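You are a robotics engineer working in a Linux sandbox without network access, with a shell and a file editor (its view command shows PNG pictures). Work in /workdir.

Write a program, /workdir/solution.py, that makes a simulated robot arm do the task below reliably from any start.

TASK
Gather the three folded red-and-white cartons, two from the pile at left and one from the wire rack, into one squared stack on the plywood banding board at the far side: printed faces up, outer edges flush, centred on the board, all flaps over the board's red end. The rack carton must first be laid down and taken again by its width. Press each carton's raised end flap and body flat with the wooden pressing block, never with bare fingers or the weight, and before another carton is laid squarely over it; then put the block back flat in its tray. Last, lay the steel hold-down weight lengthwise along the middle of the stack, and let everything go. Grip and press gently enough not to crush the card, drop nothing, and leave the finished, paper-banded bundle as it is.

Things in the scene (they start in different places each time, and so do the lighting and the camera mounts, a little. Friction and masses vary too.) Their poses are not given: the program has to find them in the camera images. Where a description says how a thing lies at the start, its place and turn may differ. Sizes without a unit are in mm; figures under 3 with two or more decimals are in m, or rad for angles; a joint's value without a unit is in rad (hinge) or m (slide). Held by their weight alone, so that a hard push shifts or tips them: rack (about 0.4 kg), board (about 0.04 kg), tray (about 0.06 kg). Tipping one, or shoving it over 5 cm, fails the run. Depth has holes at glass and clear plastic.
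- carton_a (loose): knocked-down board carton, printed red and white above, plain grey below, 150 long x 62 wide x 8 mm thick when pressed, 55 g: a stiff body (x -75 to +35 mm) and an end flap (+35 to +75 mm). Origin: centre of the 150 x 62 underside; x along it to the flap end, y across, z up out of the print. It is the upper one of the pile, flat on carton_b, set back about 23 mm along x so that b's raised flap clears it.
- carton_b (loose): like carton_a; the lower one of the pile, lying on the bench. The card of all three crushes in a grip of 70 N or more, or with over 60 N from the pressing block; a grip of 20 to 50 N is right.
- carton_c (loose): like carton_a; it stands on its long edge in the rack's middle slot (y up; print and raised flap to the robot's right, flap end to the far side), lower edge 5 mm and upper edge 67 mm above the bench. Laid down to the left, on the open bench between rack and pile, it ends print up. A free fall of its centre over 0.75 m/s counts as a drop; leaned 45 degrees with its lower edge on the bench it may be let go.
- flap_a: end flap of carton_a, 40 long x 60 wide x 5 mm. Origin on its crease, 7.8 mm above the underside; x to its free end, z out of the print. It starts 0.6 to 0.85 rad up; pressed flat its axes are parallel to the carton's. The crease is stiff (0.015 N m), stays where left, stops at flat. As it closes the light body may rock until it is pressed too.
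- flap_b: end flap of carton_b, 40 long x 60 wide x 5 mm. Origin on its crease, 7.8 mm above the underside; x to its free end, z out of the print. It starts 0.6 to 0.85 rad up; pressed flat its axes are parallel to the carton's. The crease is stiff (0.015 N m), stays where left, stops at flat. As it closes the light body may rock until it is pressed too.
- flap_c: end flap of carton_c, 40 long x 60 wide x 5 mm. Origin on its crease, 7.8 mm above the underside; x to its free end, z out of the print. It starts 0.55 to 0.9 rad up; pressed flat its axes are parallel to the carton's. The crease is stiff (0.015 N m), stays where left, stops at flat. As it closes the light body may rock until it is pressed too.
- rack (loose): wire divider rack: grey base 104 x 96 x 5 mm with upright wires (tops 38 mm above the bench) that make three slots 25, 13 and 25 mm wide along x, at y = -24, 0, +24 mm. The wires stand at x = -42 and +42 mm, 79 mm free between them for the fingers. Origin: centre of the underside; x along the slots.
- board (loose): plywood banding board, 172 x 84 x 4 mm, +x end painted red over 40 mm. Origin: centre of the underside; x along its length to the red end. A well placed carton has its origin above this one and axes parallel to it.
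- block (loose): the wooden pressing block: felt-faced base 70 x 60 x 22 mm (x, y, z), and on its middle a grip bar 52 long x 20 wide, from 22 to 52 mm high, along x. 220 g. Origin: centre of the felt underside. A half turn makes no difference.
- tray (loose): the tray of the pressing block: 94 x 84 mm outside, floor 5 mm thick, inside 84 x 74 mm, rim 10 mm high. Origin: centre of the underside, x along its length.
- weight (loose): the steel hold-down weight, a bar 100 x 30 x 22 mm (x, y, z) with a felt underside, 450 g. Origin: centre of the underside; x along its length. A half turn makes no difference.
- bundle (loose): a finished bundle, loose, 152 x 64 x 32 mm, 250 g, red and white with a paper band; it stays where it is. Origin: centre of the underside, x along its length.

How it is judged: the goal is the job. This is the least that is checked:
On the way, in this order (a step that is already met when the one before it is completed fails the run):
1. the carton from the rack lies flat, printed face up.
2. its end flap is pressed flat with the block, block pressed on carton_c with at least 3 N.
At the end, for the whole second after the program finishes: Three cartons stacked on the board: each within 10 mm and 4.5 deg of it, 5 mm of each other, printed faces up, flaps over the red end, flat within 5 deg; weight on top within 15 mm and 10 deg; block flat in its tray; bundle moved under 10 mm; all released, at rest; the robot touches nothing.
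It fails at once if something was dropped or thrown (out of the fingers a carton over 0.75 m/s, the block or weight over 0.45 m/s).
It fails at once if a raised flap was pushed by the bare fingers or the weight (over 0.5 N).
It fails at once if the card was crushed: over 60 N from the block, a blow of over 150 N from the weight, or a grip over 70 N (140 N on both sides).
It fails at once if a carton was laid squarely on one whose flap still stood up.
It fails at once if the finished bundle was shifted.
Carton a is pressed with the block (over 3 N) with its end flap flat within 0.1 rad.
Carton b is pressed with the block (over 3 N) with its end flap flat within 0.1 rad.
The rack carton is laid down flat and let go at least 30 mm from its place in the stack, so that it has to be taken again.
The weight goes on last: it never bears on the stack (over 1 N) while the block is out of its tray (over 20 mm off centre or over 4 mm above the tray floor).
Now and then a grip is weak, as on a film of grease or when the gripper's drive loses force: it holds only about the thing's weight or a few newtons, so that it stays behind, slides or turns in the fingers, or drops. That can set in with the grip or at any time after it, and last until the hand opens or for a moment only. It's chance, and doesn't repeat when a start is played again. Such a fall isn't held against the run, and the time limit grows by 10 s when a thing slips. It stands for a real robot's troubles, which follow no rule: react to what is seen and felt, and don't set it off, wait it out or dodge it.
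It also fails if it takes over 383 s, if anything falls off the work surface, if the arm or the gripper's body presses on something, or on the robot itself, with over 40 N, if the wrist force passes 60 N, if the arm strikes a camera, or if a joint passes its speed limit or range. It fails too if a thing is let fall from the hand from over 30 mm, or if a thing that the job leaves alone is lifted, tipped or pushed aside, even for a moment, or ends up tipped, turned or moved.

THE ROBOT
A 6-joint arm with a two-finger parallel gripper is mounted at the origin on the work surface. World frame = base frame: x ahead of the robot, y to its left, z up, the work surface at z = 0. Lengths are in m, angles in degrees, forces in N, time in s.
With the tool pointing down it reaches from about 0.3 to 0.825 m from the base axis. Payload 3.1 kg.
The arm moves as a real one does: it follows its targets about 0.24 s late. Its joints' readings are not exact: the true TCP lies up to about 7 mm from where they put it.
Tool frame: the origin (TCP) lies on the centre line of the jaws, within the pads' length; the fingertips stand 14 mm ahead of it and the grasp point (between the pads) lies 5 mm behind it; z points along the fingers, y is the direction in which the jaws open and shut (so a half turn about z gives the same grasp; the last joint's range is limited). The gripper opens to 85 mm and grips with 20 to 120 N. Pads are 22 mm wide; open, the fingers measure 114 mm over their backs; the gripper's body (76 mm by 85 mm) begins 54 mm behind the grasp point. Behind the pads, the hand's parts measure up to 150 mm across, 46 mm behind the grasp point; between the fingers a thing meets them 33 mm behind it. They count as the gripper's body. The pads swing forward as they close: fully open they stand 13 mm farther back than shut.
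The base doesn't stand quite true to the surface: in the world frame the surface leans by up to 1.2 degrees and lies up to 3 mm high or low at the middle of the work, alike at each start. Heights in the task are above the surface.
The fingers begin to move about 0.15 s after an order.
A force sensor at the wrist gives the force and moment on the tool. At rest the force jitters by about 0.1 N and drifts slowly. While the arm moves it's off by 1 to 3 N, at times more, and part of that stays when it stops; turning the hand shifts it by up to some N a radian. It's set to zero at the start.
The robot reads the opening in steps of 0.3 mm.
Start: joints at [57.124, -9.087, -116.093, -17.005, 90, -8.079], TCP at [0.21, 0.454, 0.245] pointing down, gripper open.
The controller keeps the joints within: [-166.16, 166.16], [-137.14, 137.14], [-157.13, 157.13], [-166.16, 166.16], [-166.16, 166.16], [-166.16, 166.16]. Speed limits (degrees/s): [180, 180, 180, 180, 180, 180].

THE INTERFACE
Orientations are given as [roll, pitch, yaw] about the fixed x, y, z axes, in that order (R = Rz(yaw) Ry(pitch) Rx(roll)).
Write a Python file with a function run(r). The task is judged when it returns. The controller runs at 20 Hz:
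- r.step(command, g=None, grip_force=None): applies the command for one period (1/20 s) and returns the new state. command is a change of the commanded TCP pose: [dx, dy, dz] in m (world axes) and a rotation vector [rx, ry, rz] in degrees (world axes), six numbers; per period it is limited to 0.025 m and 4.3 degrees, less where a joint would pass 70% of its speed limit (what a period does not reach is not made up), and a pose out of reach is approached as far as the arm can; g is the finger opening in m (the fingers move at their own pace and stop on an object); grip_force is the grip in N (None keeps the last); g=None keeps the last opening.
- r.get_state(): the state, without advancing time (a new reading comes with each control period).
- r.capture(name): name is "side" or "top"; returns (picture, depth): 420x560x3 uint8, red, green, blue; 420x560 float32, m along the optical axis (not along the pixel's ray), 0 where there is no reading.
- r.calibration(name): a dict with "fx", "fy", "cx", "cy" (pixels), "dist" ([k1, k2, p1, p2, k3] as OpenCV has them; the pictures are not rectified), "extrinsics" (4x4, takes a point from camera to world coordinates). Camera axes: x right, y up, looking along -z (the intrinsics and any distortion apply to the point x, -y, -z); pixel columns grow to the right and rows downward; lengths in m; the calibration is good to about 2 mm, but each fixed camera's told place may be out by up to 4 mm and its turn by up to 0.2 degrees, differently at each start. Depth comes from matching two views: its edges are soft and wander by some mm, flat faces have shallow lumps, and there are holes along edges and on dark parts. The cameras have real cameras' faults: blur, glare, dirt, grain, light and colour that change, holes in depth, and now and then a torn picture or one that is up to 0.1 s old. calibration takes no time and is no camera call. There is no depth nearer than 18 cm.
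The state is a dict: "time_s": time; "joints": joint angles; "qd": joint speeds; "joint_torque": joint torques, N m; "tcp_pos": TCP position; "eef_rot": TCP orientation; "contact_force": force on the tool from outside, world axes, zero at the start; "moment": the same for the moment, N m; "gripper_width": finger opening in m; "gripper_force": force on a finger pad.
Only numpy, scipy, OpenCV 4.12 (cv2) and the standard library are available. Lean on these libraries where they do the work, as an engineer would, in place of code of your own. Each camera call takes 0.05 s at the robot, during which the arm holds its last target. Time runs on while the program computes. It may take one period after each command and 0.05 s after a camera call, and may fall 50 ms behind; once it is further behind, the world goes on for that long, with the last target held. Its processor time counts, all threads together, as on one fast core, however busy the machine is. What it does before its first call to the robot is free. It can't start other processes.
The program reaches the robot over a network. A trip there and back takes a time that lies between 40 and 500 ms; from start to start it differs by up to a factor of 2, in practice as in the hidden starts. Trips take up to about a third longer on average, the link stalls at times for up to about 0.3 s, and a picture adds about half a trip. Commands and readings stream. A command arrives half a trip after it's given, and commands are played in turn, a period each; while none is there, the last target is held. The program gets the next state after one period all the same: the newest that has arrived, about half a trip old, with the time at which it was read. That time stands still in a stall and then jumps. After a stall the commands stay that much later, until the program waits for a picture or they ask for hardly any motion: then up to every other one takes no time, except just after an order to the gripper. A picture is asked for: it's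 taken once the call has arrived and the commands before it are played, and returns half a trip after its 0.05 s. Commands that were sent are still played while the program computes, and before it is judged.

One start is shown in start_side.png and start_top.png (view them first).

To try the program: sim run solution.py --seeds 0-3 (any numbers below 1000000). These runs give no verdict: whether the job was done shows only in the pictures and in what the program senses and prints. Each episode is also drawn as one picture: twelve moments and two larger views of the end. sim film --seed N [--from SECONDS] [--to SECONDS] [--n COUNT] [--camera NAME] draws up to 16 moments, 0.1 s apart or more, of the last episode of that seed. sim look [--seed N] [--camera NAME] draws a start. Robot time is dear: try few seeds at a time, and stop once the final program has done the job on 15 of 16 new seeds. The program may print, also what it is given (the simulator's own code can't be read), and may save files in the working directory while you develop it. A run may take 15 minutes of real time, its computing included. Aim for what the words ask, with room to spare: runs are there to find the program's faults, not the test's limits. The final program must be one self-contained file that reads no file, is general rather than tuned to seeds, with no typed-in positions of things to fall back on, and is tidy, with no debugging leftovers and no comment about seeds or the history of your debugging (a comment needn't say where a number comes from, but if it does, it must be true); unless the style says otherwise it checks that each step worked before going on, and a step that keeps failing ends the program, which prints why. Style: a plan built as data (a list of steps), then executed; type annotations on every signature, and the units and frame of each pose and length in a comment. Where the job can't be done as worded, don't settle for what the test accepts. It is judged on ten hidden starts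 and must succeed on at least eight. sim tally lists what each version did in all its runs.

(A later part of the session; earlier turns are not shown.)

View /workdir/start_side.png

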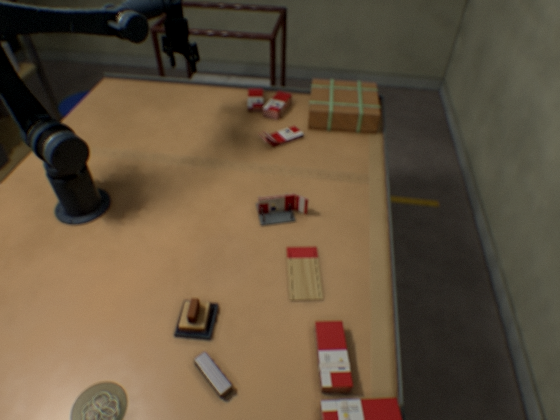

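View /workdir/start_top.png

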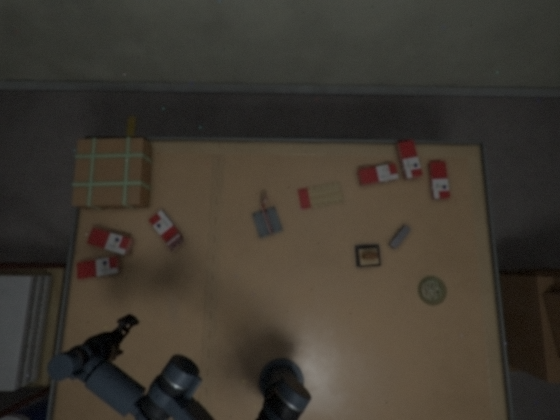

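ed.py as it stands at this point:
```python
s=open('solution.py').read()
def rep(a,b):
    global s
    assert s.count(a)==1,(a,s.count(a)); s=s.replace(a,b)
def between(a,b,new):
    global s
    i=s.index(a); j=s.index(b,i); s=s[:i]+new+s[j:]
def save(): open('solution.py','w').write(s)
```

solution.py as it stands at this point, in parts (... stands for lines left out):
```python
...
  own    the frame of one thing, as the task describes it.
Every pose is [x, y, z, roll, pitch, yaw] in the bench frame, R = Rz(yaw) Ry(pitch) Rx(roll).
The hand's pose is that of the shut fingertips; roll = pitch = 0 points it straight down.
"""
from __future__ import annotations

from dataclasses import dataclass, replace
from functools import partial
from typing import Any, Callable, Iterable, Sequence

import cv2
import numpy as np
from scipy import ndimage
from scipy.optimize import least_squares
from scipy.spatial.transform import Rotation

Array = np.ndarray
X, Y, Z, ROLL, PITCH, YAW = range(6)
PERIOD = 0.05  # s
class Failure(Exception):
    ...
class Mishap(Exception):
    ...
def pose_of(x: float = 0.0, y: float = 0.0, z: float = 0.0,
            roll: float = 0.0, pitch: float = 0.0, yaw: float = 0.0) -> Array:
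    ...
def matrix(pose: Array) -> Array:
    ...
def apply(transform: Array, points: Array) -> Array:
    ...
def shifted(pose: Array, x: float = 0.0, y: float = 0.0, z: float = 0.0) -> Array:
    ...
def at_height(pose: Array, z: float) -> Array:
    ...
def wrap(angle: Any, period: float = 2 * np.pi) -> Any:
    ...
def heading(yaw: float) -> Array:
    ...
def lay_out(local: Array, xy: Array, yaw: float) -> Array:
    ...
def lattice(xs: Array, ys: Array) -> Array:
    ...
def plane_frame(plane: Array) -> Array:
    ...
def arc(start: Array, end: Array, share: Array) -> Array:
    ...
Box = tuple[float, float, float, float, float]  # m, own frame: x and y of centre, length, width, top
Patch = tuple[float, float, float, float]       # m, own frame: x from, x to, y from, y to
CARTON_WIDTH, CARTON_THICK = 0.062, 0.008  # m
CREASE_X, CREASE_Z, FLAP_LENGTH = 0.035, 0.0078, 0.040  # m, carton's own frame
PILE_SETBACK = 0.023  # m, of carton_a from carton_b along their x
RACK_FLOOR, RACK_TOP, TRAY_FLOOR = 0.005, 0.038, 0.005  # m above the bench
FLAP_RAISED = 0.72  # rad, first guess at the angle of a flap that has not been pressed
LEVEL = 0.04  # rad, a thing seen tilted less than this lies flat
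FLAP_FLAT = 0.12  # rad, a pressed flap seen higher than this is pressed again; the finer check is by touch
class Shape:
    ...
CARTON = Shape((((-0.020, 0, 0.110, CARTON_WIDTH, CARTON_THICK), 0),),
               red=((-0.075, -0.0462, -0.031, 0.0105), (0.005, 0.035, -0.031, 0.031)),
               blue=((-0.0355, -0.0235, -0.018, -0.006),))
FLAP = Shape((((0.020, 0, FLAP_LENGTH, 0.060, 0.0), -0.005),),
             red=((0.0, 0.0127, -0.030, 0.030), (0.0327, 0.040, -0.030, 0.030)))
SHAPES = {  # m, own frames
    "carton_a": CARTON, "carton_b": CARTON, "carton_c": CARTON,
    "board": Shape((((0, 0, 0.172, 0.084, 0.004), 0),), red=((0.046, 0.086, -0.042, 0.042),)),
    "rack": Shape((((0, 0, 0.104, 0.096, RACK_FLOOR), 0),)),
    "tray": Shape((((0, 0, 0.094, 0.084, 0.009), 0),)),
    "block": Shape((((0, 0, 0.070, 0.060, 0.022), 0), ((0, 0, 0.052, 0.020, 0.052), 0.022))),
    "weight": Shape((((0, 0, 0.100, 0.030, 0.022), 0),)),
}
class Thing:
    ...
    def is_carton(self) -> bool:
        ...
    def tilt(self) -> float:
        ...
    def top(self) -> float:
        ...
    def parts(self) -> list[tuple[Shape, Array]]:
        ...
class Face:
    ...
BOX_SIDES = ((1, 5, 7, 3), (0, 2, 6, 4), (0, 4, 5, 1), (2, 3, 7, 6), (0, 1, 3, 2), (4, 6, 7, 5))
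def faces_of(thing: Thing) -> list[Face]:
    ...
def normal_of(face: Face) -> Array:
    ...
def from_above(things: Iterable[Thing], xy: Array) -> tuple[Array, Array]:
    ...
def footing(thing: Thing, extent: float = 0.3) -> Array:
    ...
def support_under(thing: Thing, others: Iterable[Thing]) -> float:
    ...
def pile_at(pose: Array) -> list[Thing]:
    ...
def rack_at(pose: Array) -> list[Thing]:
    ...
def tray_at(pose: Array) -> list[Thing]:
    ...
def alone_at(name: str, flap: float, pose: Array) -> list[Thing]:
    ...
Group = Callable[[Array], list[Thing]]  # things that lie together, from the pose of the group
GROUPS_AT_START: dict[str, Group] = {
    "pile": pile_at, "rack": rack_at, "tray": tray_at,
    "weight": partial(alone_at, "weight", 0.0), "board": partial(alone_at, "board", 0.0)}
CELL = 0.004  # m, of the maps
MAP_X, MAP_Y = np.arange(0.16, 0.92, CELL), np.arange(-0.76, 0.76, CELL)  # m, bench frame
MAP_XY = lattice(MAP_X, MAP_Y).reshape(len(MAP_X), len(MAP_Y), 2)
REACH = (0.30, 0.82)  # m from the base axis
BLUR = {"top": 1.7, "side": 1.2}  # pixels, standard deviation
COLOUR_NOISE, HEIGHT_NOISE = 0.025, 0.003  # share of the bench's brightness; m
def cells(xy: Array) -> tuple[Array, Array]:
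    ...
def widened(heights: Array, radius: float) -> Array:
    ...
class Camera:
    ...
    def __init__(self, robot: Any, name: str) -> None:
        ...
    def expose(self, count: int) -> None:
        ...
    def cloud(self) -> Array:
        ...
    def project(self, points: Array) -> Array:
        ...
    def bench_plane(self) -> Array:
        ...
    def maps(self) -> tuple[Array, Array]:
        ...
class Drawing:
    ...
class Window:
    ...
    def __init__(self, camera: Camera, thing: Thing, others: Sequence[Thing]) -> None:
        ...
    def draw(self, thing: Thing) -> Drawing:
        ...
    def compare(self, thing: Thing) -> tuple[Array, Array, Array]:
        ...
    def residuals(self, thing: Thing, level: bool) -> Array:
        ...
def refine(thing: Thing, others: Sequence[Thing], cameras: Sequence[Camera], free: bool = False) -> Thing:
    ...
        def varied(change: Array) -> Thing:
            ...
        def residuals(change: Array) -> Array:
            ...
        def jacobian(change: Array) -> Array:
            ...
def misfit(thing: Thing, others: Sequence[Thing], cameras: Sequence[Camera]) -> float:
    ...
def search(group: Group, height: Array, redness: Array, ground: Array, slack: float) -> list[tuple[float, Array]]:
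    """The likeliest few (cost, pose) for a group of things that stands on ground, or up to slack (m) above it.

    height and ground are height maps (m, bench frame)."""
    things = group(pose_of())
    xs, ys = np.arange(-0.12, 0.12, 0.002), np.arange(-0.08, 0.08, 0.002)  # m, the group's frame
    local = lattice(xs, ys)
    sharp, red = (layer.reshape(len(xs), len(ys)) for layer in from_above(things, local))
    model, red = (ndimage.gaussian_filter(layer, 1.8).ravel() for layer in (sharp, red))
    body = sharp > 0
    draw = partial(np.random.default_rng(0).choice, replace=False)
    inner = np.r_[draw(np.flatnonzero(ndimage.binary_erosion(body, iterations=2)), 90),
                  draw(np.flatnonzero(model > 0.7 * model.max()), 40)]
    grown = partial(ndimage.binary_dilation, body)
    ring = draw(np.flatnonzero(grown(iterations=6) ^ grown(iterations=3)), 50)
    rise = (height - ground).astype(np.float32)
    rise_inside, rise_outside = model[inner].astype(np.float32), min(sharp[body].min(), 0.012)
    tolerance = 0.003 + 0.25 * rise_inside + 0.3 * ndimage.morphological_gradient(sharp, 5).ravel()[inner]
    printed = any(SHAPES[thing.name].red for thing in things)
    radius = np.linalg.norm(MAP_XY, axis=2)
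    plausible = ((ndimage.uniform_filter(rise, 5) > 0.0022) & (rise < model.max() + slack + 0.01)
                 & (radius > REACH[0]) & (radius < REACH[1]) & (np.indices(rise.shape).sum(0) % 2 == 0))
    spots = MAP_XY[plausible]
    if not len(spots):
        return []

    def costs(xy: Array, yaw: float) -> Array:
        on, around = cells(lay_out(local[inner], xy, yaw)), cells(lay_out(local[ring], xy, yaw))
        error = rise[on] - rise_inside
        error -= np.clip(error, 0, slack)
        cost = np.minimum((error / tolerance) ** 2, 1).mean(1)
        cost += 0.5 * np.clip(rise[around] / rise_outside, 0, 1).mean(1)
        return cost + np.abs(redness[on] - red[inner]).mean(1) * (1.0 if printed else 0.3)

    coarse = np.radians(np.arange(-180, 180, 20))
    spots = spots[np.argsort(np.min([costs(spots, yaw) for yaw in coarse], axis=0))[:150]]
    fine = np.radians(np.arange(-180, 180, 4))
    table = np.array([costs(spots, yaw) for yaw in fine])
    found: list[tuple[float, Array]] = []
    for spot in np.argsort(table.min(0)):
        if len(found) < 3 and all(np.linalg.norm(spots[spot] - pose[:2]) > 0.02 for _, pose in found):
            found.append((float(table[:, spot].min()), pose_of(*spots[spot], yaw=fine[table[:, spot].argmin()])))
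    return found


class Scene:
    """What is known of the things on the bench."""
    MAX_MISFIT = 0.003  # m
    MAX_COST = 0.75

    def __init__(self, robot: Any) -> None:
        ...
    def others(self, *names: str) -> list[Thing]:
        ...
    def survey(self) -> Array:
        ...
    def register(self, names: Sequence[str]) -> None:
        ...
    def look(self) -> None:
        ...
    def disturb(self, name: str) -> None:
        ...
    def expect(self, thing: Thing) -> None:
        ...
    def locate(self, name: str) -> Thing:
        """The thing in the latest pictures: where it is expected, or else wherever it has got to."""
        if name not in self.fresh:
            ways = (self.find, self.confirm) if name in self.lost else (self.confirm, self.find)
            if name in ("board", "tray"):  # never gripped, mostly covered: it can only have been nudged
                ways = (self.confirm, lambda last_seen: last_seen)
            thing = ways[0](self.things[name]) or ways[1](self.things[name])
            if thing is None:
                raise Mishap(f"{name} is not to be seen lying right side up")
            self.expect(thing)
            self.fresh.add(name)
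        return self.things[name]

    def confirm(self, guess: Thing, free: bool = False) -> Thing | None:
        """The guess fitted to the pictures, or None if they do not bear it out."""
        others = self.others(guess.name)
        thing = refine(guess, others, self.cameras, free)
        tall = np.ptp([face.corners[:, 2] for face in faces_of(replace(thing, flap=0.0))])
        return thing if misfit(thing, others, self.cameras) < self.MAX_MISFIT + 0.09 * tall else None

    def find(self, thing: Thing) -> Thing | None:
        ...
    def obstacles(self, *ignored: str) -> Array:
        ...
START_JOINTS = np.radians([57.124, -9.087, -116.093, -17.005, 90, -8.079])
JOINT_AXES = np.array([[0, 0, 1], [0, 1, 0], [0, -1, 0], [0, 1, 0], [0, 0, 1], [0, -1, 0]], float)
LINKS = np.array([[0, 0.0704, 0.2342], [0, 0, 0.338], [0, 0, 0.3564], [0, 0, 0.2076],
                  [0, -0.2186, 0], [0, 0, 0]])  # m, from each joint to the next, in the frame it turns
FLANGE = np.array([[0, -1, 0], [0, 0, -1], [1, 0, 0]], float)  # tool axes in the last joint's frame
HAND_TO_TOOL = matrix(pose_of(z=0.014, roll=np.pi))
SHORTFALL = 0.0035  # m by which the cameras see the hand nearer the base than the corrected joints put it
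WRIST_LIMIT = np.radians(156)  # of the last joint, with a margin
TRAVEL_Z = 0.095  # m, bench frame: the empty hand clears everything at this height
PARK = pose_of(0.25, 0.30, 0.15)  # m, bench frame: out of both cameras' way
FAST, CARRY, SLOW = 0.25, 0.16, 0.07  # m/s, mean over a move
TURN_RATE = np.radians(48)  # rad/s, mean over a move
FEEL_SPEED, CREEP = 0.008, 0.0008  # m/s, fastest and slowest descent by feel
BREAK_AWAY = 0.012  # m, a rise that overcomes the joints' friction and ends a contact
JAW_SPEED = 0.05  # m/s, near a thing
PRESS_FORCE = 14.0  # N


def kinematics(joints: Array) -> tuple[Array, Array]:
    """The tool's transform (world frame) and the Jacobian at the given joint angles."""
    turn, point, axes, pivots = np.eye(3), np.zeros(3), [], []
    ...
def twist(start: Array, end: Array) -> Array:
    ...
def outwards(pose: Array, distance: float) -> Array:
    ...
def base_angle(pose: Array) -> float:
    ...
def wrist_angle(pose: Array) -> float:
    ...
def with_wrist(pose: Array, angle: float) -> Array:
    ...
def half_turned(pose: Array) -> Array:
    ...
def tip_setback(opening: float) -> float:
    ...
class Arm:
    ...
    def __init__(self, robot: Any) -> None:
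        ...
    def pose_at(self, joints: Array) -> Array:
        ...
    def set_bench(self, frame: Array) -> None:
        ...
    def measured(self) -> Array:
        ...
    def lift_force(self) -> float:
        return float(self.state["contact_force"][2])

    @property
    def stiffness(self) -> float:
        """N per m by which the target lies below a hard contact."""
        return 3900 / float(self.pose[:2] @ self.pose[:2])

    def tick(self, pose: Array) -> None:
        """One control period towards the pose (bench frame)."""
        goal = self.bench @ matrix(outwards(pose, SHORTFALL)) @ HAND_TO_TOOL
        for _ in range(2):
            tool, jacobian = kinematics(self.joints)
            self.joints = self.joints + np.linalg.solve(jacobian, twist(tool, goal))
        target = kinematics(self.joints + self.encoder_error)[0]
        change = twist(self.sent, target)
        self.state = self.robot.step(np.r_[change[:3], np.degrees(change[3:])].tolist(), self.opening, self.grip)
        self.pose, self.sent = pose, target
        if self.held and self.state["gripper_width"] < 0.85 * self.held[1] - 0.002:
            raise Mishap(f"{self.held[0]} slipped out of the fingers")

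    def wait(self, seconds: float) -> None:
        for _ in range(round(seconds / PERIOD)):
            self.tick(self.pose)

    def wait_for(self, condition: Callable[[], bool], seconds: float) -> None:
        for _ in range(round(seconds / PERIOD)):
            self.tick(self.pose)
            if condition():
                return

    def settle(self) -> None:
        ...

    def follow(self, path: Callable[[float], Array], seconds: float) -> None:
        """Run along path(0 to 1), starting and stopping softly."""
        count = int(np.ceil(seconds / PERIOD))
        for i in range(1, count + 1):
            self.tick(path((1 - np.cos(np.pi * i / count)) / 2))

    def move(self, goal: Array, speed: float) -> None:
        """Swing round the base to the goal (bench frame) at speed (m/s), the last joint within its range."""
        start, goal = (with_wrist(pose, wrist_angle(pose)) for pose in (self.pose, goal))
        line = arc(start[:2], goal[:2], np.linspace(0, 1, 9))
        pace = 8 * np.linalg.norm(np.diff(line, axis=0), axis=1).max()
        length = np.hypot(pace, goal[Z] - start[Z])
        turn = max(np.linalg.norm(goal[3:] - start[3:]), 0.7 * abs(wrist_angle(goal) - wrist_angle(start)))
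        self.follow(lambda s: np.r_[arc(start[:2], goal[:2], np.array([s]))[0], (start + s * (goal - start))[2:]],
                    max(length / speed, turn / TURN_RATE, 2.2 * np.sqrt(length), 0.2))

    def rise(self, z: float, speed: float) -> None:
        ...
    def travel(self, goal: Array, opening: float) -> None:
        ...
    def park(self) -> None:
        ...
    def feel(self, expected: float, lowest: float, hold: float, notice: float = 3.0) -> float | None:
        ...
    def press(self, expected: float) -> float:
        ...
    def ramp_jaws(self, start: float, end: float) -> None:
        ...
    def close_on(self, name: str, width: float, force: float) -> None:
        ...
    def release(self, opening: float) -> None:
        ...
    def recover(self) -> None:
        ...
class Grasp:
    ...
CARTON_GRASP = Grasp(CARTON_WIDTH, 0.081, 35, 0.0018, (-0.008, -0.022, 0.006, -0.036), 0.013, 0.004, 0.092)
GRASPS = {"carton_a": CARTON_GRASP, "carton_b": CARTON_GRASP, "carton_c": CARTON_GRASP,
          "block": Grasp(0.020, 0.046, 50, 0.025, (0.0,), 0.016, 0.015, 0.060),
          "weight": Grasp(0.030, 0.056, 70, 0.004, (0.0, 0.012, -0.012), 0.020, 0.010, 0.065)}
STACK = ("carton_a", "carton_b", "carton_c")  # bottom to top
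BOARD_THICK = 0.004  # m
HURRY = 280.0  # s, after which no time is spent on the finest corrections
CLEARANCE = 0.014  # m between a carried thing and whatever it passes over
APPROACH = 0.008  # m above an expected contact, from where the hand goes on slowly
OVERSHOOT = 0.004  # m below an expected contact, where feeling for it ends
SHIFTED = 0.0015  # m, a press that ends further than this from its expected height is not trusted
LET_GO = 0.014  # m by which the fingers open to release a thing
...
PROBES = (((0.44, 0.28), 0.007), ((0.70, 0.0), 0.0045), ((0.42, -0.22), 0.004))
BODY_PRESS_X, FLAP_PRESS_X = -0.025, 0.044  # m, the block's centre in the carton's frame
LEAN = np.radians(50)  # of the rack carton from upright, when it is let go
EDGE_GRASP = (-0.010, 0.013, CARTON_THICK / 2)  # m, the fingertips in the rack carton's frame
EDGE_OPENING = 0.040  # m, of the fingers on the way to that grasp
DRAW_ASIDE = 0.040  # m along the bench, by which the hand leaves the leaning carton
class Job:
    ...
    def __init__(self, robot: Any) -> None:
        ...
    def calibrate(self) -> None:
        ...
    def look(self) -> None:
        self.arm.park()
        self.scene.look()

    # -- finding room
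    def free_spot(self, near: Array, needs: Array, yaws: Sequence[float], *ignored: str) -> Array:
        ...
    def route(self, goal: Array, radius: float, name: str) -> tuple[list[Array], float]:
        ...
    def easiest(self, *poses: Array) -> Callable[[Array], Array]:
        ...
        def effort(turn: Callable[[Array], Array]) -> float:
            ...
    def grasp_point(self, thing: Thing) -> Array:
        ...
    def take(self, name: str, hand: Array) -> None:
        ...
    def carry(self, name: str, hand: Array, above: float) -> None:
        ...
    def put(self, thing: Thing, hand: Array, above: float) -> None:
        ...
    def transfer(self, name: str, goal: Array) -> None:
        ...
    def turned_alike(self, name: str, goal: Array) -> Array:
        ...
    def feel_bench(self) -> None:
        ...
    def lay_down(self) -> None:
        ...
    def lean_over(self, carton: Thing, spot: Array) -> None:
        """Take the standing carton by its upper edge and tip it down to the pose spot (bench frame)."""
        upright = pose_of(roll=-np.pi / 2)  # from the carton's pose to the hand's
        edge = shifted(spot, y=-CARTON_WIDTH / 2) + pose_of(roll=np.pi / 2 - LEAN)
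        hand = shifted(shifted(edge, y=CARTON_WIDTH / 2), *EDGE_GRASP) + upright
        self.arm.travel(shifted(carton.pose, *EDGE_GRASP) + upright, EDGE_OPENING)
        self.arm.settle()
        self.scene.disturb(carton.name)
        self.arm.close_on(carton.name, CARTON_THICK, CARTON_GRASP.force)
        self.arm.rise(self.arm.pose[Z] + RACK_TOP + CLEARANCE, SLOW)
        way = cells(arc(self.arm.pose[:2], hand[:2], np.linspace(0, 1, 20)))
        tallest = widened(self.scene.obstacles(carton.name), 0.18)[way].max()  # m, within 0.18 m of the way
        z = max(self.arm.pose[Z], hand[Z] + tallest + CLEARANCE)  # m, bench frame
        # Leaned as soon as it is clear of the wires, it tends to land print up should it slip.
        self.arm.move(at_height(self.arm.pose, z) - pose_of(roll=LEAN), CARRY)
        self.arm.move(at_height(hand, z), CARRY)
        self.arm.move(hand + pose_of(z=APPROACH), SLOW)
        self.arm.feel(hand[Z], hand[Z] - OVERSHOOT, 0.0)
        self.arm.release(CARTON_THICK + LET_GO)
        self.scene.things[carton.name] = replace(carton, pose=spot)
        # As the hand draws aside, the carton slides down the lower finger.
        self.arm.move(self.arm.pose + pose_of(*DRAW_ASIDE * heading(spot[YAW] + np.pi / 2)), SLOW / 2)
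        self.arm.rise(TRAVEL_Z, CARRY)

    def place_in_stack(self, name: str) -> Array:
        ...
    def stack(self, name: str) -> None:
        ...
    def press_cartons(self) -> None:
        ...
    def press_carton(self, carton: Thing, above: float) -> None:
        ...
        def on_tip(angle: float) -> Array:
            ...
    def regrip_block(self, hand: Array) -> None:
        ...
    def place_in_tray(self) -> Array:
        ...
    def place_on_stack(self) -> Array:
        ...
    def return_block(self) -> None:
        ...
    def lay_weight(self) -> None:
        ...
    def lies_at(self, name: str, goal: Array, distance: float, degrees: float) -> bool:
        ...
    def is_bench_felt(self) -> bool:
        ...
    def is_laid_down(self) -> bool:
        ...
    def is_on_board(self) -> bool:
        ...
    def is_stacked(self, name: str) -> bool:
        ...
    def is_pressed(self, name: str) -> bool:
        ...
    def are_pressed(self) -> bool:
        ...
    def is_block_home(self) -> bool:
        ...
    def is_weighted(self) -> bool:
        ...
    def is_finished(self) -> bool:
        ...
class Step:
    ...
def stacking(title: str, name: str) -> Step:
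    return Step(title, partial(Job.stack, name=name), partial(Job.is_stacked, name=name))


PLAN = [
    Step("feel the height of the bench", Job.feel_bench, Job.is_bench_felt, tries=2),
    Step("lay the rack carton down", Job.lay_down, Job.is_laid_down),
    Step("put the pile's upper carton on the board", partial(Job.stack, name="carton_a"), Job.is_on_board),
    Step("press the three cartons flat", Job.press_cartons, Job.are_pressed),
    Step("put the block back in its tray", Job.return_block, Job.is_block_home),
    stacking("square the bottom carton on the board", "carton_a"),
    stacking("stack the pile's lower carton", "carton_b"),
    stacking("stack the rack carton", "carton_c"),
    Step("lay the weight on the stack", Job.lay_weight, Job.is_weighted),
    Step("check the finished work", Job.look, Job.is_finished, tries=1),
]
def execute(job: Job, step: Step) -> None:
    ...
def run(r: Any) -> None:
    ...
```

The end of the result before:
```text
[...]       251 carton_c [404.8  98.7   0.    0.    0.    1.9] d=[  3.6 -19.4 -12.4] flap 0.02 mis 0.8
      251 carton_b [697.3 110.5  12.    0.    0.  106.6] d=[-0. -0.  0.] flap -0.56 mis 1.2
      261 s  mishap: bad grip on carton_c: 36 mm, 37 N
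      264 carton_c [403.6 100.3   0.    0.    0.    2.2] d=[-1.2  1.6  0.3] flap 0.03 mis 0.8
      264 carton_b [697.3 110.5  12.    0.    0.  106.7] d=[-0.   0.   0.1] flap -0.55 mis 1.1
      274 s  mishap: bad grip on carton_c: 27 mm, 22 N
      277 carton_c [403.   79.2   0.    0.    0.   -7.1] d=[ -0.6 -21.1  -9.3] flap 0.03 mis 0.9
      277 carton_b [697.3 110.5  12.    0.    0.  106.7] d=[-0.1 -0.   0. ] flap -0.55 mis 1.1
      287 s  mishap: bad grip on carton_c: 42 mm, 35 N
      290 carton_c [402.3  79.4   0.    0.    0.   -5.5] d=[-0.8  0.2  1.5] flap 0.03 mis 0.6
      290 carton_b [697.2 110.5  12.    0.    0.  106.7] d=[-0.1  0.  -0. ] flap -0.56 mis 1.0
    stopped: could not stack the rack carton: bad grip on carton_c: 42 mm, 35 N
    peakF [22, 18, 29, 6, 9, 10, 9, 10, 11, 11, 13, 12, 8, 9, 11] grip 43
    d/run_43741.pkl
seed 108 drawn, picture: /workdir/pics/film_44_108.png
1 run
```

```bash
cd /workdir && cat > v2.py <<'E'
import pickle,glob,cv2,numpy as np
fs=sorted(glob.glob('d/run_43741.pkl.*'),key=lambda f:int(f.split('.')[-1]))
fr=sum([pickle.load(open(f,'rb')) for f in fs],[])
T=[f[1][0] for f in fr if f[0]=='top']
print(len(T))
ims=[T[0],T[4],T[len(T)//2+4],T[-1]]
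im=np.vstack([np.hstack(ims[:2]),np.hstack(ims[2:])])
cv2.imwrite('pics/v.png',cv2.resize(im[...,::-1],None,fx=1.5,fy=1.5))
E
python3 v2.py
```

View /workdir/pics/v.png

```text
26
```

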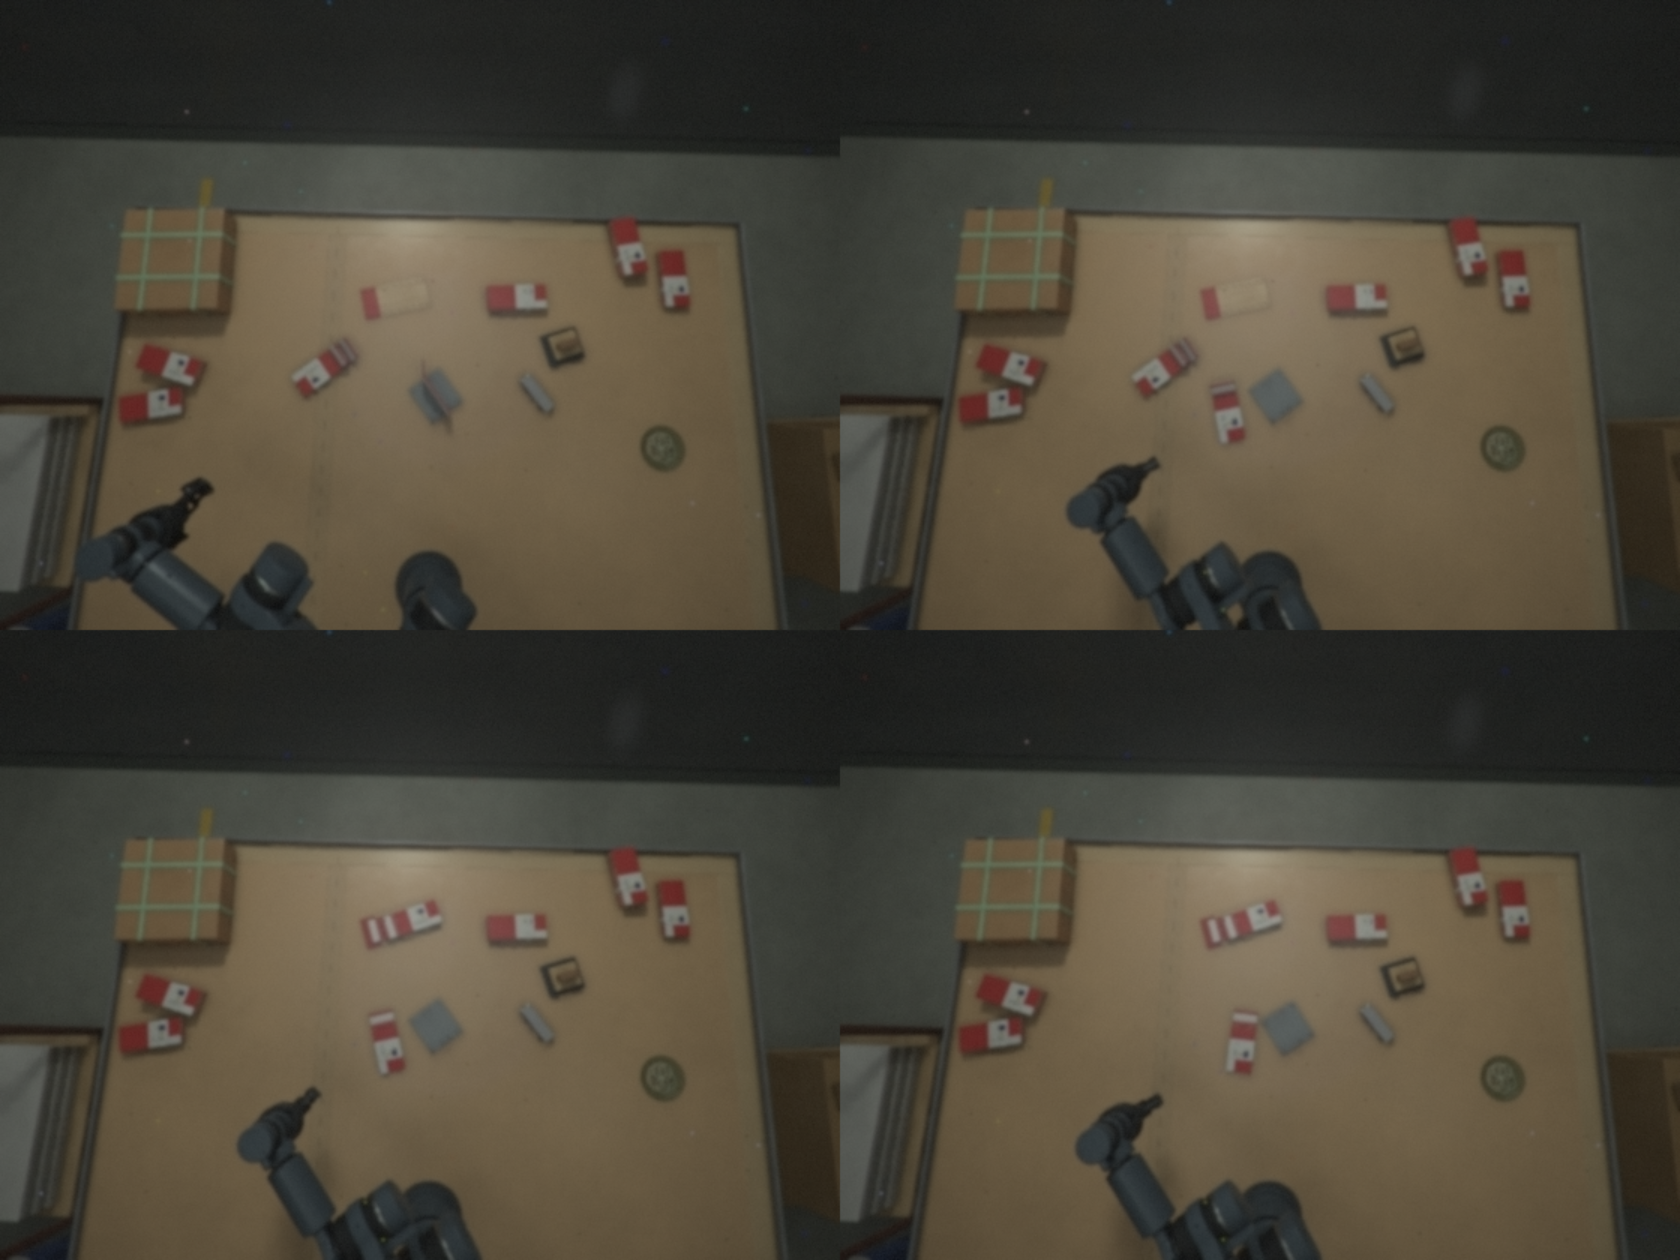

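```bash
cd /workdir && cat > k.py <<'E'
from solution import *
import pickle
np.set_printoptions(suppress=True,linewidth=200,precision=0)
def ik(pose,q):
    goal=matrix(outwards(pose,SHORTFALL))@HAND_TO_TOOL
    for _ in range(6):
        t,J=kinematics(q); q=q+np.linalg.solve(J,twist(t,goal))
    return q
def run(a,b,q,n=30):
    Q=[q]
    for s in np.linspace(0,1,n)[1:]: Q.append(ik(a+s*(b-a),Q[-1]))
    return np.array(Q)
for r in(.41,.44,.47,.50,.55,.62):
  for rel in(35,10,-10,-30,-50):
    p0=pose_of(.21,.454,.23,yaw=np.radians(65))
    h=pose_of(r,0,.03,yaw=np.radians(rel))
    q=run(p0,at_height(h,.1),START_JOINTS)[-1]
    Q=run(at_height(h,.1),at_height(h,.1)-pose_of(roll=LEAN),q)
    Q2=run(at_height(h,.1)-pose_of(roll=LEAN),h-pose_of(roll=LEAN),Q[-1])
    print(r,rel,np.degrees(Q[-1]),np.degrees(Q2[-1]),'rate',np.abs(np.diff(Q,axis=0)).max()*29/LEAN)
G=pickle.load(open('d/run_43741.pkl','rb'))
for l in G['log']:
    t=l[1]['time_s']
    if 36<t<50 and int(t*20+.5)%8==0: print(round(t,1),l[0]*[1e3,1e3,1e3,57.3,57.3,57.3],np.array(l[1]['joints']))
E
python3 k.py
```

```text
0.41 35 [  13.   32. -153. -119.   45.  -32.] [  13.   55. -146. -135.   45.  -32.] rate 1.7845701587258331
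0.41 10 [  15.    3. -145.  -52.   40.    8.] [  15.   22. -145.  -71.   40.    8.] rate 1.0191076248576079
0.41 -10 [  13.    3. -128.  -16.   45.   34.] [  13.   14. -131.  -31.   45.   34.] rate 1.1043301687238798
0.41 -30 [   9.    9. -113.    4.   54.   52.] [   9.   18. -117.   -8.   54.   52.] rate 1.2359332462350237
0.41 -50 [   5.   16. -102.   17.   64.   65.] [   5.   23. -106.    6.   64.   65.] rate 1.2407030233774956
0.44 35 [  12.   33. -148. -116.   45.  -33.] [  12.   53. -142. -130.   45.  -33.] rate 1.635686420627497
0.44 10 [  14.    8. -140.  -53.   40.    6.] [  14.   25. -140.  -70.   40.    6.] rate 1.0177100793509957
0.44 -10 [  12.    7. -124.  -17.   45.   33.] [  12.   18. -126.  -30.   45.   33.] rate 1.1027417328734888
0.44 -30 [   9.   14. -108.    5.   53.   51.] [   9.   22. -112.   -7.   53.   51.] rate 1.2745262936239437
0.44 -50 [  4.  20. -96.  18.  63.  65.] [   4.   27. -100.    7.   63.   65.] rate 1.295569882938501
0.47 35 [  11.   34. -143. -113.   45.  -34.] [  11.   52. -138. -126.   45.  -34.] rate 1.5319174892391532
0.47 10 [  13.   13. -135.  -54.   40.    5.] [  13.   28. -135.  -69.   40.    5.] rate 1.0165368755722441
0.47 -10 [  12.   12. -119.  -17.   45.   32.] [  12.   22. -121.  -29.   45.   32.] rate 1.0953028540212528
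0.47 -30 [   8.   18. -102.    6.   53.   51.] [   8.   25. -106.   -5.   53.   51.] rate 1.3086940507874287
0.47 -50 [  4.  25. -89.  20.  63.  65.] [  4.  31. -94.  10.  63.  65.] rate 1.3499725492296477
0.5 35 [  10.   35. -138. -110.   46.  -35.] [  10.   52. -133. -121.   46.  -35.] rate 1.460449349696258
0.5 10 [  12.   17. -130.  -54.   40.    4.] [  12.   31. -130.  -68.   40.    4.] rate 1.0154663643627335
0.5 -10 [  11.   16. -114.  -17.   44.   31.] [  11.   25. -116.  -28.   44.   31.] rate 1.084752024666185
0.5 -30 [  8.  23. -97.   7.  53.  51.] [   8.   29. -100.   -3.   53.   51.] rate 1.3406574732756462
0.5 -50 [  4.  30. -83.  22.  63.  65.] [  4.  35. -87.  12.  63.  65.] rate 1.406961490052658
0.55 35 [   9.   38. -130. -105.   46.  -37.] [   9.   52. -125. -115.   46.  -37.] rate 1.3816584981668807
0.55 10 [  11.   23. -121.  -53.   40.    2.] [  11.   35. -121.  -65.   40.    2.] rate 1.0140382602582738
0.55 -10 [  10.   23. -105.  -15.   44.   30.] [  10.   31. -107.  -26.   44.   30.] rate 1.065099204106228
0.55 -30 [  7.  30. -86.  10.  53.  50.] [  7.  36. -89.   0.  53.  50.] rate 1.3948932369668001
0.55 -50 [  4.  38. -70.  26.  63.  65.] [  4.  42. -74.  17.  63.  65.] rate 1.5198186541290521
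0.62 35 [   8.   42. -117.  -97.   47.  -38.] [   8.   55. -113. -106.   47.  -38.] rate 1.2982482833748834
0.62 10 [  10.   32. -108.  -50.   40.   -0.] [  10.   42. -108.  -60.   40.   -0.] rate 1.0124659395649735
0.62 -10 [  9.  33. -91. -12.  44.  28.] [  9.  40. -92. -21.  44.  28.] rate 1.0421906343043643
0.62 -30 [  7.  41. -69.  16.  52.  49.] [  7.  46. -72.   7.  52.  49.] rate 1.495490870747145
0.62 -50 [  3.  51. -48.  35.  63.  64.] [  3.  55. -53.  26.  63.  64.] rate 1.8407452061960718
37.2 [450.   3.  66.   0.   0.  37.] [ -16.   -5. -136.  -40.   89.  -35.]
37.6 [450.   3.  49.   0.   0.  37.] [  -9.   -4. -136.  -40.   90.  -44.]
38.0 [450.   3.  49.   0.   0.  37.] [  -8.   -1. -137.  -45.   90.  -46.]
38.4 [450.   3.  49.   0.   0.  37.] [  -8.    4. -138.  -51.   89.  -46.]
38.8 [450.   3.  49.   0.   0.  37.] [  -8.    4. -138.  -51.   89.  -46.]
39.2 [450.   3.  49.   0.   0.  37.] [  -8.    4. -138.  -51.   89.  -46.]
39.6 [450.   3.  49.   0.   0.  37.] [  -8.    4. -138.  -51.   89.  -46.]
40.0 [450.   3.  49.   0.   0.  37.] [  -8.    4. -138.  -51.   89.  -46.]
40.4 [450.   3.  54.   0.   0.  37.] [  -8.    4. -138.  -51.   89.  -46.]
40.8 [450.   3.  88.   0.   0.  37.] [  -8.    4. -138.  -51.   89.  -46.]
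41.2 [450.   3. 101.  -1.   0.  37.] [  -8.    4. -138.  -50.   89.  -46.]
41.6 [450.   3. 101. -23.   0.  37.] [  -8.   -2. -137.  -43.   89.  -46.]
42.4 [440.  31. 101. -50.   0.  32.] [   2.    5. -146.  -76.   68.  -39.]
42.8 [401. 108. 101. -50.   0.  17.] [  10.   28. -148. -109.   49.  -37.]
43.2 [380. 138. 101. -50.   0.  10.] [  16.   24. -148. -100.   43.  -26.]
44.0 [380. 138.  39. -50.   0.  10.] [  31.    1. -135.  -26.   43.   24.]
44.4 [380. 138.  39. -50.   0.  10.] [  31.    5. -134.  -28.   43.   26.]
44.8 [380. 138.  39. -50.   0.  10.] [  31.   11. -136.  -35.   43.   26.]
45.2 [380. 138.  39. -50.   0.  10.] [  31.   12. -136.  -36.   43.   26.]
45.6 [380. 138.  39. -50.   0.  10.] [  31.   12. -136.  -37.   43.   26.]
46.0 [380. 138.  39. -50.   0.  10.] [  31.   12. -136.  -37.   43.   26.]
46.4 [380. 138.  37. -50.   0.  10.] [  31.   12. -136.  -37.   43.   26.]
46.8 [380. 138.  37. -50.   0.  10.] [  31.   12. -136.  -37.   43.   26.]
47.2 [380. 138.  36. -50.   0.  10.] [  31.   12. -136.  -37.   43.   26.]
47.6 [380. 138.  35. -50.   0.  10.] [  31.   12. -136.  -37.   43.   26.]
48.0 [380. 138.  34. -50.   0.  10.] [  31.   12. -136.  -37.   43.   26.]
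48.4 [380. 138.  32. -50.   0.  10.] [  31.   13. -136.  -38.   43.   26.]
48.8 [380. 138.  31. -50.   0.  10.] [  31.   13. -136.  -38.   43.   26.]
49.2 [380. 138.  30. -50.   0.  10.] [  31.   13. -136.  -38.   43.   26.]
49.6 [380. 138.  31. -50.   0.  10.] [  31.   13. -136.  -38.   43.   26.]
50.0 [380. 138.  31. -50.   0.  10.] [  31.   13. -136.  -39.   43.   26.]
```

```bash
cd /workdir && cp solution.py prev.py && cat > e.py <<'E'
from ed import *
rep("from functools import partial\n","from functools import partial\nfrom itertools import accumulate\n")
rep("""TURN_RATE = np.radians(48)  # rad/s, mean over a move
""","""TURN_RATE = np.radians(48)  # rad/s, mean over a move
JOINT_SPEED = np.radians(85)  # rad/s at most, well below where the controller starts to drop motion
ASTRAY = 0.002  # m, a free hand that stays further than this from its target has lost some motion
""")
between("    def tick(self, pose: Array)","        target = kinematics(self.joints + self.encoder_error)[0]",'''    def solve(self, joints: Array, pose: Array) -> Array:
        """The true joint angles (rad), near the given ones, that put the hand at the pose (bench frame)."""
        goal = self.bench @ matrix(outwards(pose, SHORTFALL)) @ HAND_TO_TOOL
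        for _ in range(2):
            tool, jacobian = kinematics(joints)
            joints = joints + np.linalg.solve(jacobian, twist(tool, goal))
        return joints

    def tick(self, pose: Array) -> None:
        """One control period towards the pose (bench frame)."""
        self.joints = self.solve(self.joints, pose)
''')
between("    def wait_for(self","    def move(self",'''    def wait_for(self, condition: Callable[[], bool], seconds: float) -> bool:
        for _ in range(round(seconds / PERIOD)):
            self.tick(self.pose)
            if condition():
                return True
        return False

    def settle(self, distance: float = 0.0008) -> bool:
        """Wait until the hand is within distance (m) of its target; whether it got there."""
        return self.wait_for(lambda: np.linalg.norm(self.measured[:3] - self.pose[:3]) < distance, 2.0)

    def check_target(self) -> None:
        """With the hand free and at rest: if the controller has dropped any motion, go on from where it is."""
        if not self.settle(ASTRAY):
            print("the arm is not where it was sent: going on from where it is")
            self.joints = np.radians(self.state["joints"]) - self.encoder_error
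            self.sent, self.pose = kinematics(self.joints + self.encoder_error)[0], self.measured

    def follow(self, path: Callable[[float], Array], seconds: float) -> None:
        """Run along path(0 to 1), starting and stopping softly; take longer if a joint would be too fast."""
        def poses(count: int) -> Iterable[Array]:
            return map(path, (1 - np.cos(np.pi * np.arange(1, count + 1) / count)) / 2)

        strides = np.diff(list(accumulate(poses(12), self.solve, initial=self.joints)), axis=0)
        seconds = max(seconds, len(strides) * np.abs(strides).max() / JOINT_SPEED)
        for pose in poses(int(np.ceil(seconds / PERIOD))):
            self.tick(pose)

''')
rep("""        self.arm.park()
        self.scene.look()
""","""        self.arm.park()
        self.scene.look()
        self.arm.check_target()
""")
rep("""        self.arm.move(at_height(self.arm.pose, z) - pose_of(roll=LEAN), CARRY)
""","""        self.arm.move(with_wrist(np.r_[self.arm.pose[:2], z, hand[ROLL:]], wrist_angle(hand)), CARRY)
""")
rep("""        return thing if misfit(thing, others, self.cameras) < self.MAX_MISFIT + 0.09 * tall else None
""","""        fits = misfit(thing, others, self.cameras) < self.MAX_MISFIT + 0.09 * tall
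        return thing if fits and thing.flap > self.LOWEST_FLAP else None
""")
rep("""    MAX_COST = 0.75
""","""    MAX_COST = 0.75
    LOWEST_FLAP = -0.35  # rad; a flap stops at flat, so a fit far below that has gone astray
""")
rep('''    Step("lay the rack carton down", Job.lay_down, Job.is_laid_down),
    Step("put the pile's upper carton on the board", partial(Job.stack, name="carton_a"), Job.is_on_board),
''','''    Step("put the pile's upper carton on the board", partial(Job.stack, name="carton_a"), Job.is_on_board),
    Step("lay the rack carton down", Job.lay_down, Job.is_laid_down),
''')
save()
E
python3 e.py; grep -n "rack\"" solution.py; cat rl.py; cat off.py | head -30; ls d
```

```text
126:    "rack": Shape((((0, 0, 0.104, 0.096, RACK_FLOOR), 0),)),
233:    return [Thing("rack", pose), Thing("carton_c", standing + pose_of(roll=np.pi / 2), FLAP_RAISED)]
248:    "pile": pile_at, "rack": rack_at, "tray": tray_at,
542:        self.register(("carton_a", "board", "block", "weight", "rack"))
543:        for name in ("carton_c", "rack", "tray", "block", "weight", "board", "carton_b", "carton_a"):
627:        rack = self.things["rack"].pose
1075:        between = np.mean([self.scene.things[name].pose[:2] for name in ("rack", "carton_a")], axis=0)
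import pickle,glob,numpy as np,cv2,solution as S
U=np.array([1e3]*3+[57.3]*3)
def load(fn):
    G=pickle.load(open(fn,'rb')); G['fr']=sum([pickle.load(open(f,'rb')) for f in sorted(glob.glob(fn+'.*'))],[]); return G
def scene(G,look):
    n,name,things,frames=look
    class R:
        def calibration(s,k): return G['cal'][k]
        def capture(s,k):
            f=q[k].pop(); return f[0],f[1].astype('f4')/1e4
    q={k:[f for m,f in G['fr'][:n] if m==k] for k in('top','side')}
    sc=S.Scene(R()); sc.things={k:S.Thing(k,p,f) for k,p,f in things}
    for c,f in zip(sc.cameras,frames): c.frame=f
    sc.look(); return sc
import sys,time,cv2,numpy as np
import solution as S, v
np.set_printoptions(suppress=True,linewidth=200,precision=1)
class Fake:
    def __init__(s,o,k=0): s.o=o; s.i={'top':k,'side':k}
    def calibration(s,n): return s.o[n]['cal']
    def capture(s,n):
        s.i[n]+=1; return s.o[n]['fr'][(s.i[n]-1)%len(s.o[n]['fr'])]
U=np.array([1e3]*3+[57.3]*3)
def tile(sc,name,cam,k=5):
    t=sc.things[name]; u,w=cam.project(t.pose[:3]); k=k*(1.5 if cam.name=='top' else 1)
    M=np.array([[k,0,190-k*u],[0,k,190-k*w]]); im=cv2.warpAffine(cam.colour[...,::-1].copy(),M,(380,380),flags=cv2.INTER_CUBIC)
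    im=np.clip(im*170/np.median(im[...,2]),0,255).astype('u1')
    for t in sc.things.values():
      for f in S.faces_of(t):
        if S.normal_of(f)@(cam.frame[:3,3]-f.corners[0])>0: cv2.polylines(im,[(((cam.project(f.corners)-[u,w])*k+190)*16).astype('i4')],True,(0,255,0),1,cv2.LINE_AA,4)
    return im
if __name__=='__main__':
  s0=S.search
  def s1(*a):
    r=s0(*a); print('   search',[(round(c,2),(p*U)[[0,1,5]].round().tolist()) for c,p in r]); return r
  S.search=s1
  R=[]
  for o in v.load():
    sc=S.Scene(Fake(o)); t=time.process_time(); sc.survey(); print('time',time.process_time()-t)
    for n,t in sc.things.items():
        a,b=[S.refine(t,sc.others(n),[c]) for c in sc.cameras]
        print(f'{n:9}',(t.pose*U)[[0,1,5]],round(t.flap,2),'side-top',((b.pose-a.pose)*U)[[0,1,5]],round(b.flap-a.flap,2),'mis',round(1e3*S.misfit(t,sc.others(n),sc.cameras),1))
    R.append(np.vstack([np.hstack([tile(sc,n,c) for n in('carton_a','carton_c','board','block','weight')]) for c in sc.cameras]))
  cv2.imwrite('pics/g.png',np.vstack(R[:2])); cv2.imwrite('pics/h.png',np.vstack(R[2:4]));cv2.imwrite('pics/i.png',np.vstack(R[4:]))
cap1799218165149695813.pkl
cap1799218165638477232.pkl
cap1799218166569025975.pkl
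cap1799218167103718111.pkl
cap1799218191221461457.pkl
cap1799218197510543706.pkl
e1_0.4119.pkl
run_43741.pkl
run_43741.pkl.0
run_43741.pkl.1
```

```bash
cd /workdir && python3 - <<'E'
from ed import *
rep('for name in ("rack", "carton_a")]','for name in ("rack", "carton_b")]')
save()
E
cat > t2.py <<'E'
import solution as S, v, numpy as np, off, rl, time
U=off.U
for o in v.load():
    f=off.Fake(o); sc=S.Scene(f); sc.survey(); t0=sc.things['carton_c']
    for k in range(2):
        sc.look(); t=sc.locate('carton_c'); print(len(o['top']['fr']),((t.pose-t0.pose)*U),round(t0.flap,2),round(t.flap,2),round(1e3*S.misfit(t,sc.others('carton_c'),sc.cameras),1)); sc.things['carton_c']=t0
G=rl.load('d/run_43741.pkl')
for l in G['looks']:
    if l[1]=='carton_b':
        sc=rl.scene(G,l); t=sc.locate('carton_b'); print(l[0],t.pose*U,t.flap)
a=S.Arm(type('R',(),{'get_state':lambda s:{'joints':np.degrees(S.START_JOINTS)},'step':lambda s,*a:(L.append(np.degrees(a0.joints)),{'gripper_width':0})[1]})()); a0=a;L=[]
a.set_bench(np.eye(4)); t=time.process_time(); a.follow(lambda s:a.pose,0.05); print(time.process_time()-t)
for p in [S.pose_of(.45,0,.1,yaw=.65),S.pose_of(.45,0,.1,roll=-.87,yaw=.65),S.pose_of(.38,.138,.1,roll=-.87,yaw=.17)]:
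    L.clear(); a.move(p,.16); print(len(L)/20,np.abs(np.diff(L,axis=0)).max()*20)
E
python3 t2.py
```

```text
8 [0.1 0.4 0.  0.  0.  0.3] 0.66 0.7 1.6
8 [-0.5  0.2  0.   0.   0.   0.2] 0.66 0.67 1.7
8 [-0.1 -0.1  0.   0.   0.   0.2] 0.55 0.54 1.4
8 [-0.1  0.3  0.   0.   0.  -0. ] 0.55 0.54 1.7
8 [ 0.4 -0.6  0.   0.   0.  -0.5] 0.71 0.68 1.5
8 [-0.  -0.5  0.   0.   0.  -0.3] 0.71 0.69 1.2
8 [-0.1 -0.4  0.   0.   0.  -0.4] 0.62 0.6 6.5
8 [-0.4  0.2  0.   0.   0.   0. ] 0.62 0.61 6.4
8 [-0.2  0.1  0.   0.   0.  -0.1] 0.6 0.6 1.1
8 [-0.1  0.2  0.   0.   0.  -0.1] 0.6 0.6 1.8
8 [-0.2  0.6  0.   0.   0.  -0.2] 0.73 0.74 1.6
8 [-0.   0.3  0.   0.   0.   0.1] 0.73 0.73 2.2
20 [517.  264.7   0.    0.    0.  -53.9] 0.6673222127093259
24 [517.3 264.7   0.    0.    0.  -54.1] 0.06715383361264728
28 [517.4 264.7   0.    0.    0.  -54. ] 0.06710499732688625
32 [401.6 699.2  17.8  -0.4  -0.8 100.2] 0.043456182151682406
36 [401.5 699.   17.9  -0.2  -0.7 100.2] 0.045302541877571205
40 [401.6 699.1  17.8  -0.4  -0.8 100.2] 0.04004565964544479
44 [401.6 699.   17.9  -0.2  -0.8 100.2] 0.03820859365429066
48 [401.6 699.   17.8  -0.2  -0.6 100.2] 0.0397441021119018
52 [401.6 699.   17.9  -0.1  -0.8 100.2] 0.031651863054449864
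0.025585402000004365
3.65 28.42456772020256
1.5 84.46101360657991
2.3 83.94494259650514
```

```bash
cd /workdir && python3 - <<'E'
from ed import *
rep('''            if name in ("board", "tray"):  # never gripped, mostly covered: it can only have been nudged
''','''            in_rack = self.things[name].tilt > np.pi / 4 and name not in self.lost
            if in_rack or name in ("board", "tray"):  # not gripped, hard to see: it can only have been nudged
''')
save()
E
cat > t2.py <<'E'
import solution as S, v, numpy as np, off, rl, time
U=off.U
G=rl.load('d/run_43741.pkl')
class R:
    q={k:[f for m,f in G['fr'] if m==k] for k in('top','side')}
    def calibration(s,k): return G['cal'][k]
    def capture(s,k):
        f=s.q[k].pop(0); return f[0],f[1].astype('f4')/1e4
s0=S.Scene(R()); s0.survey()
for l in G['looks']:
    if l[1]=='carton_b':
        sc=rl.scene(G,l); sc.clutter=s0.clutter
        try: t=sc.locate('carton_b'); print(l[0],t.pose*U,t.flap)
        except S.Mishap as e: print(l[0],e)
E
python3 t2.py
```

```text
20 [517.  264.7   0.    0.    0.  -53.9] 0.6673222127093259
24 [517.3 264.7   0.    0.    0.  -54.1] 0.06715383361264728
28 [517.4 264.7   0.    0.    0.  -54. ] 0.06710499732688625
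32 carton_b is not to be seen lying right side up
36 carton_b is not to be seen lying right side up
40 carton_b is not to be seen lying right side up
44 carton_b is not to be seen lying right side up
48 carton_b is not to be seen lying right side up
52 carton_b is not to be seen lying right side up
```

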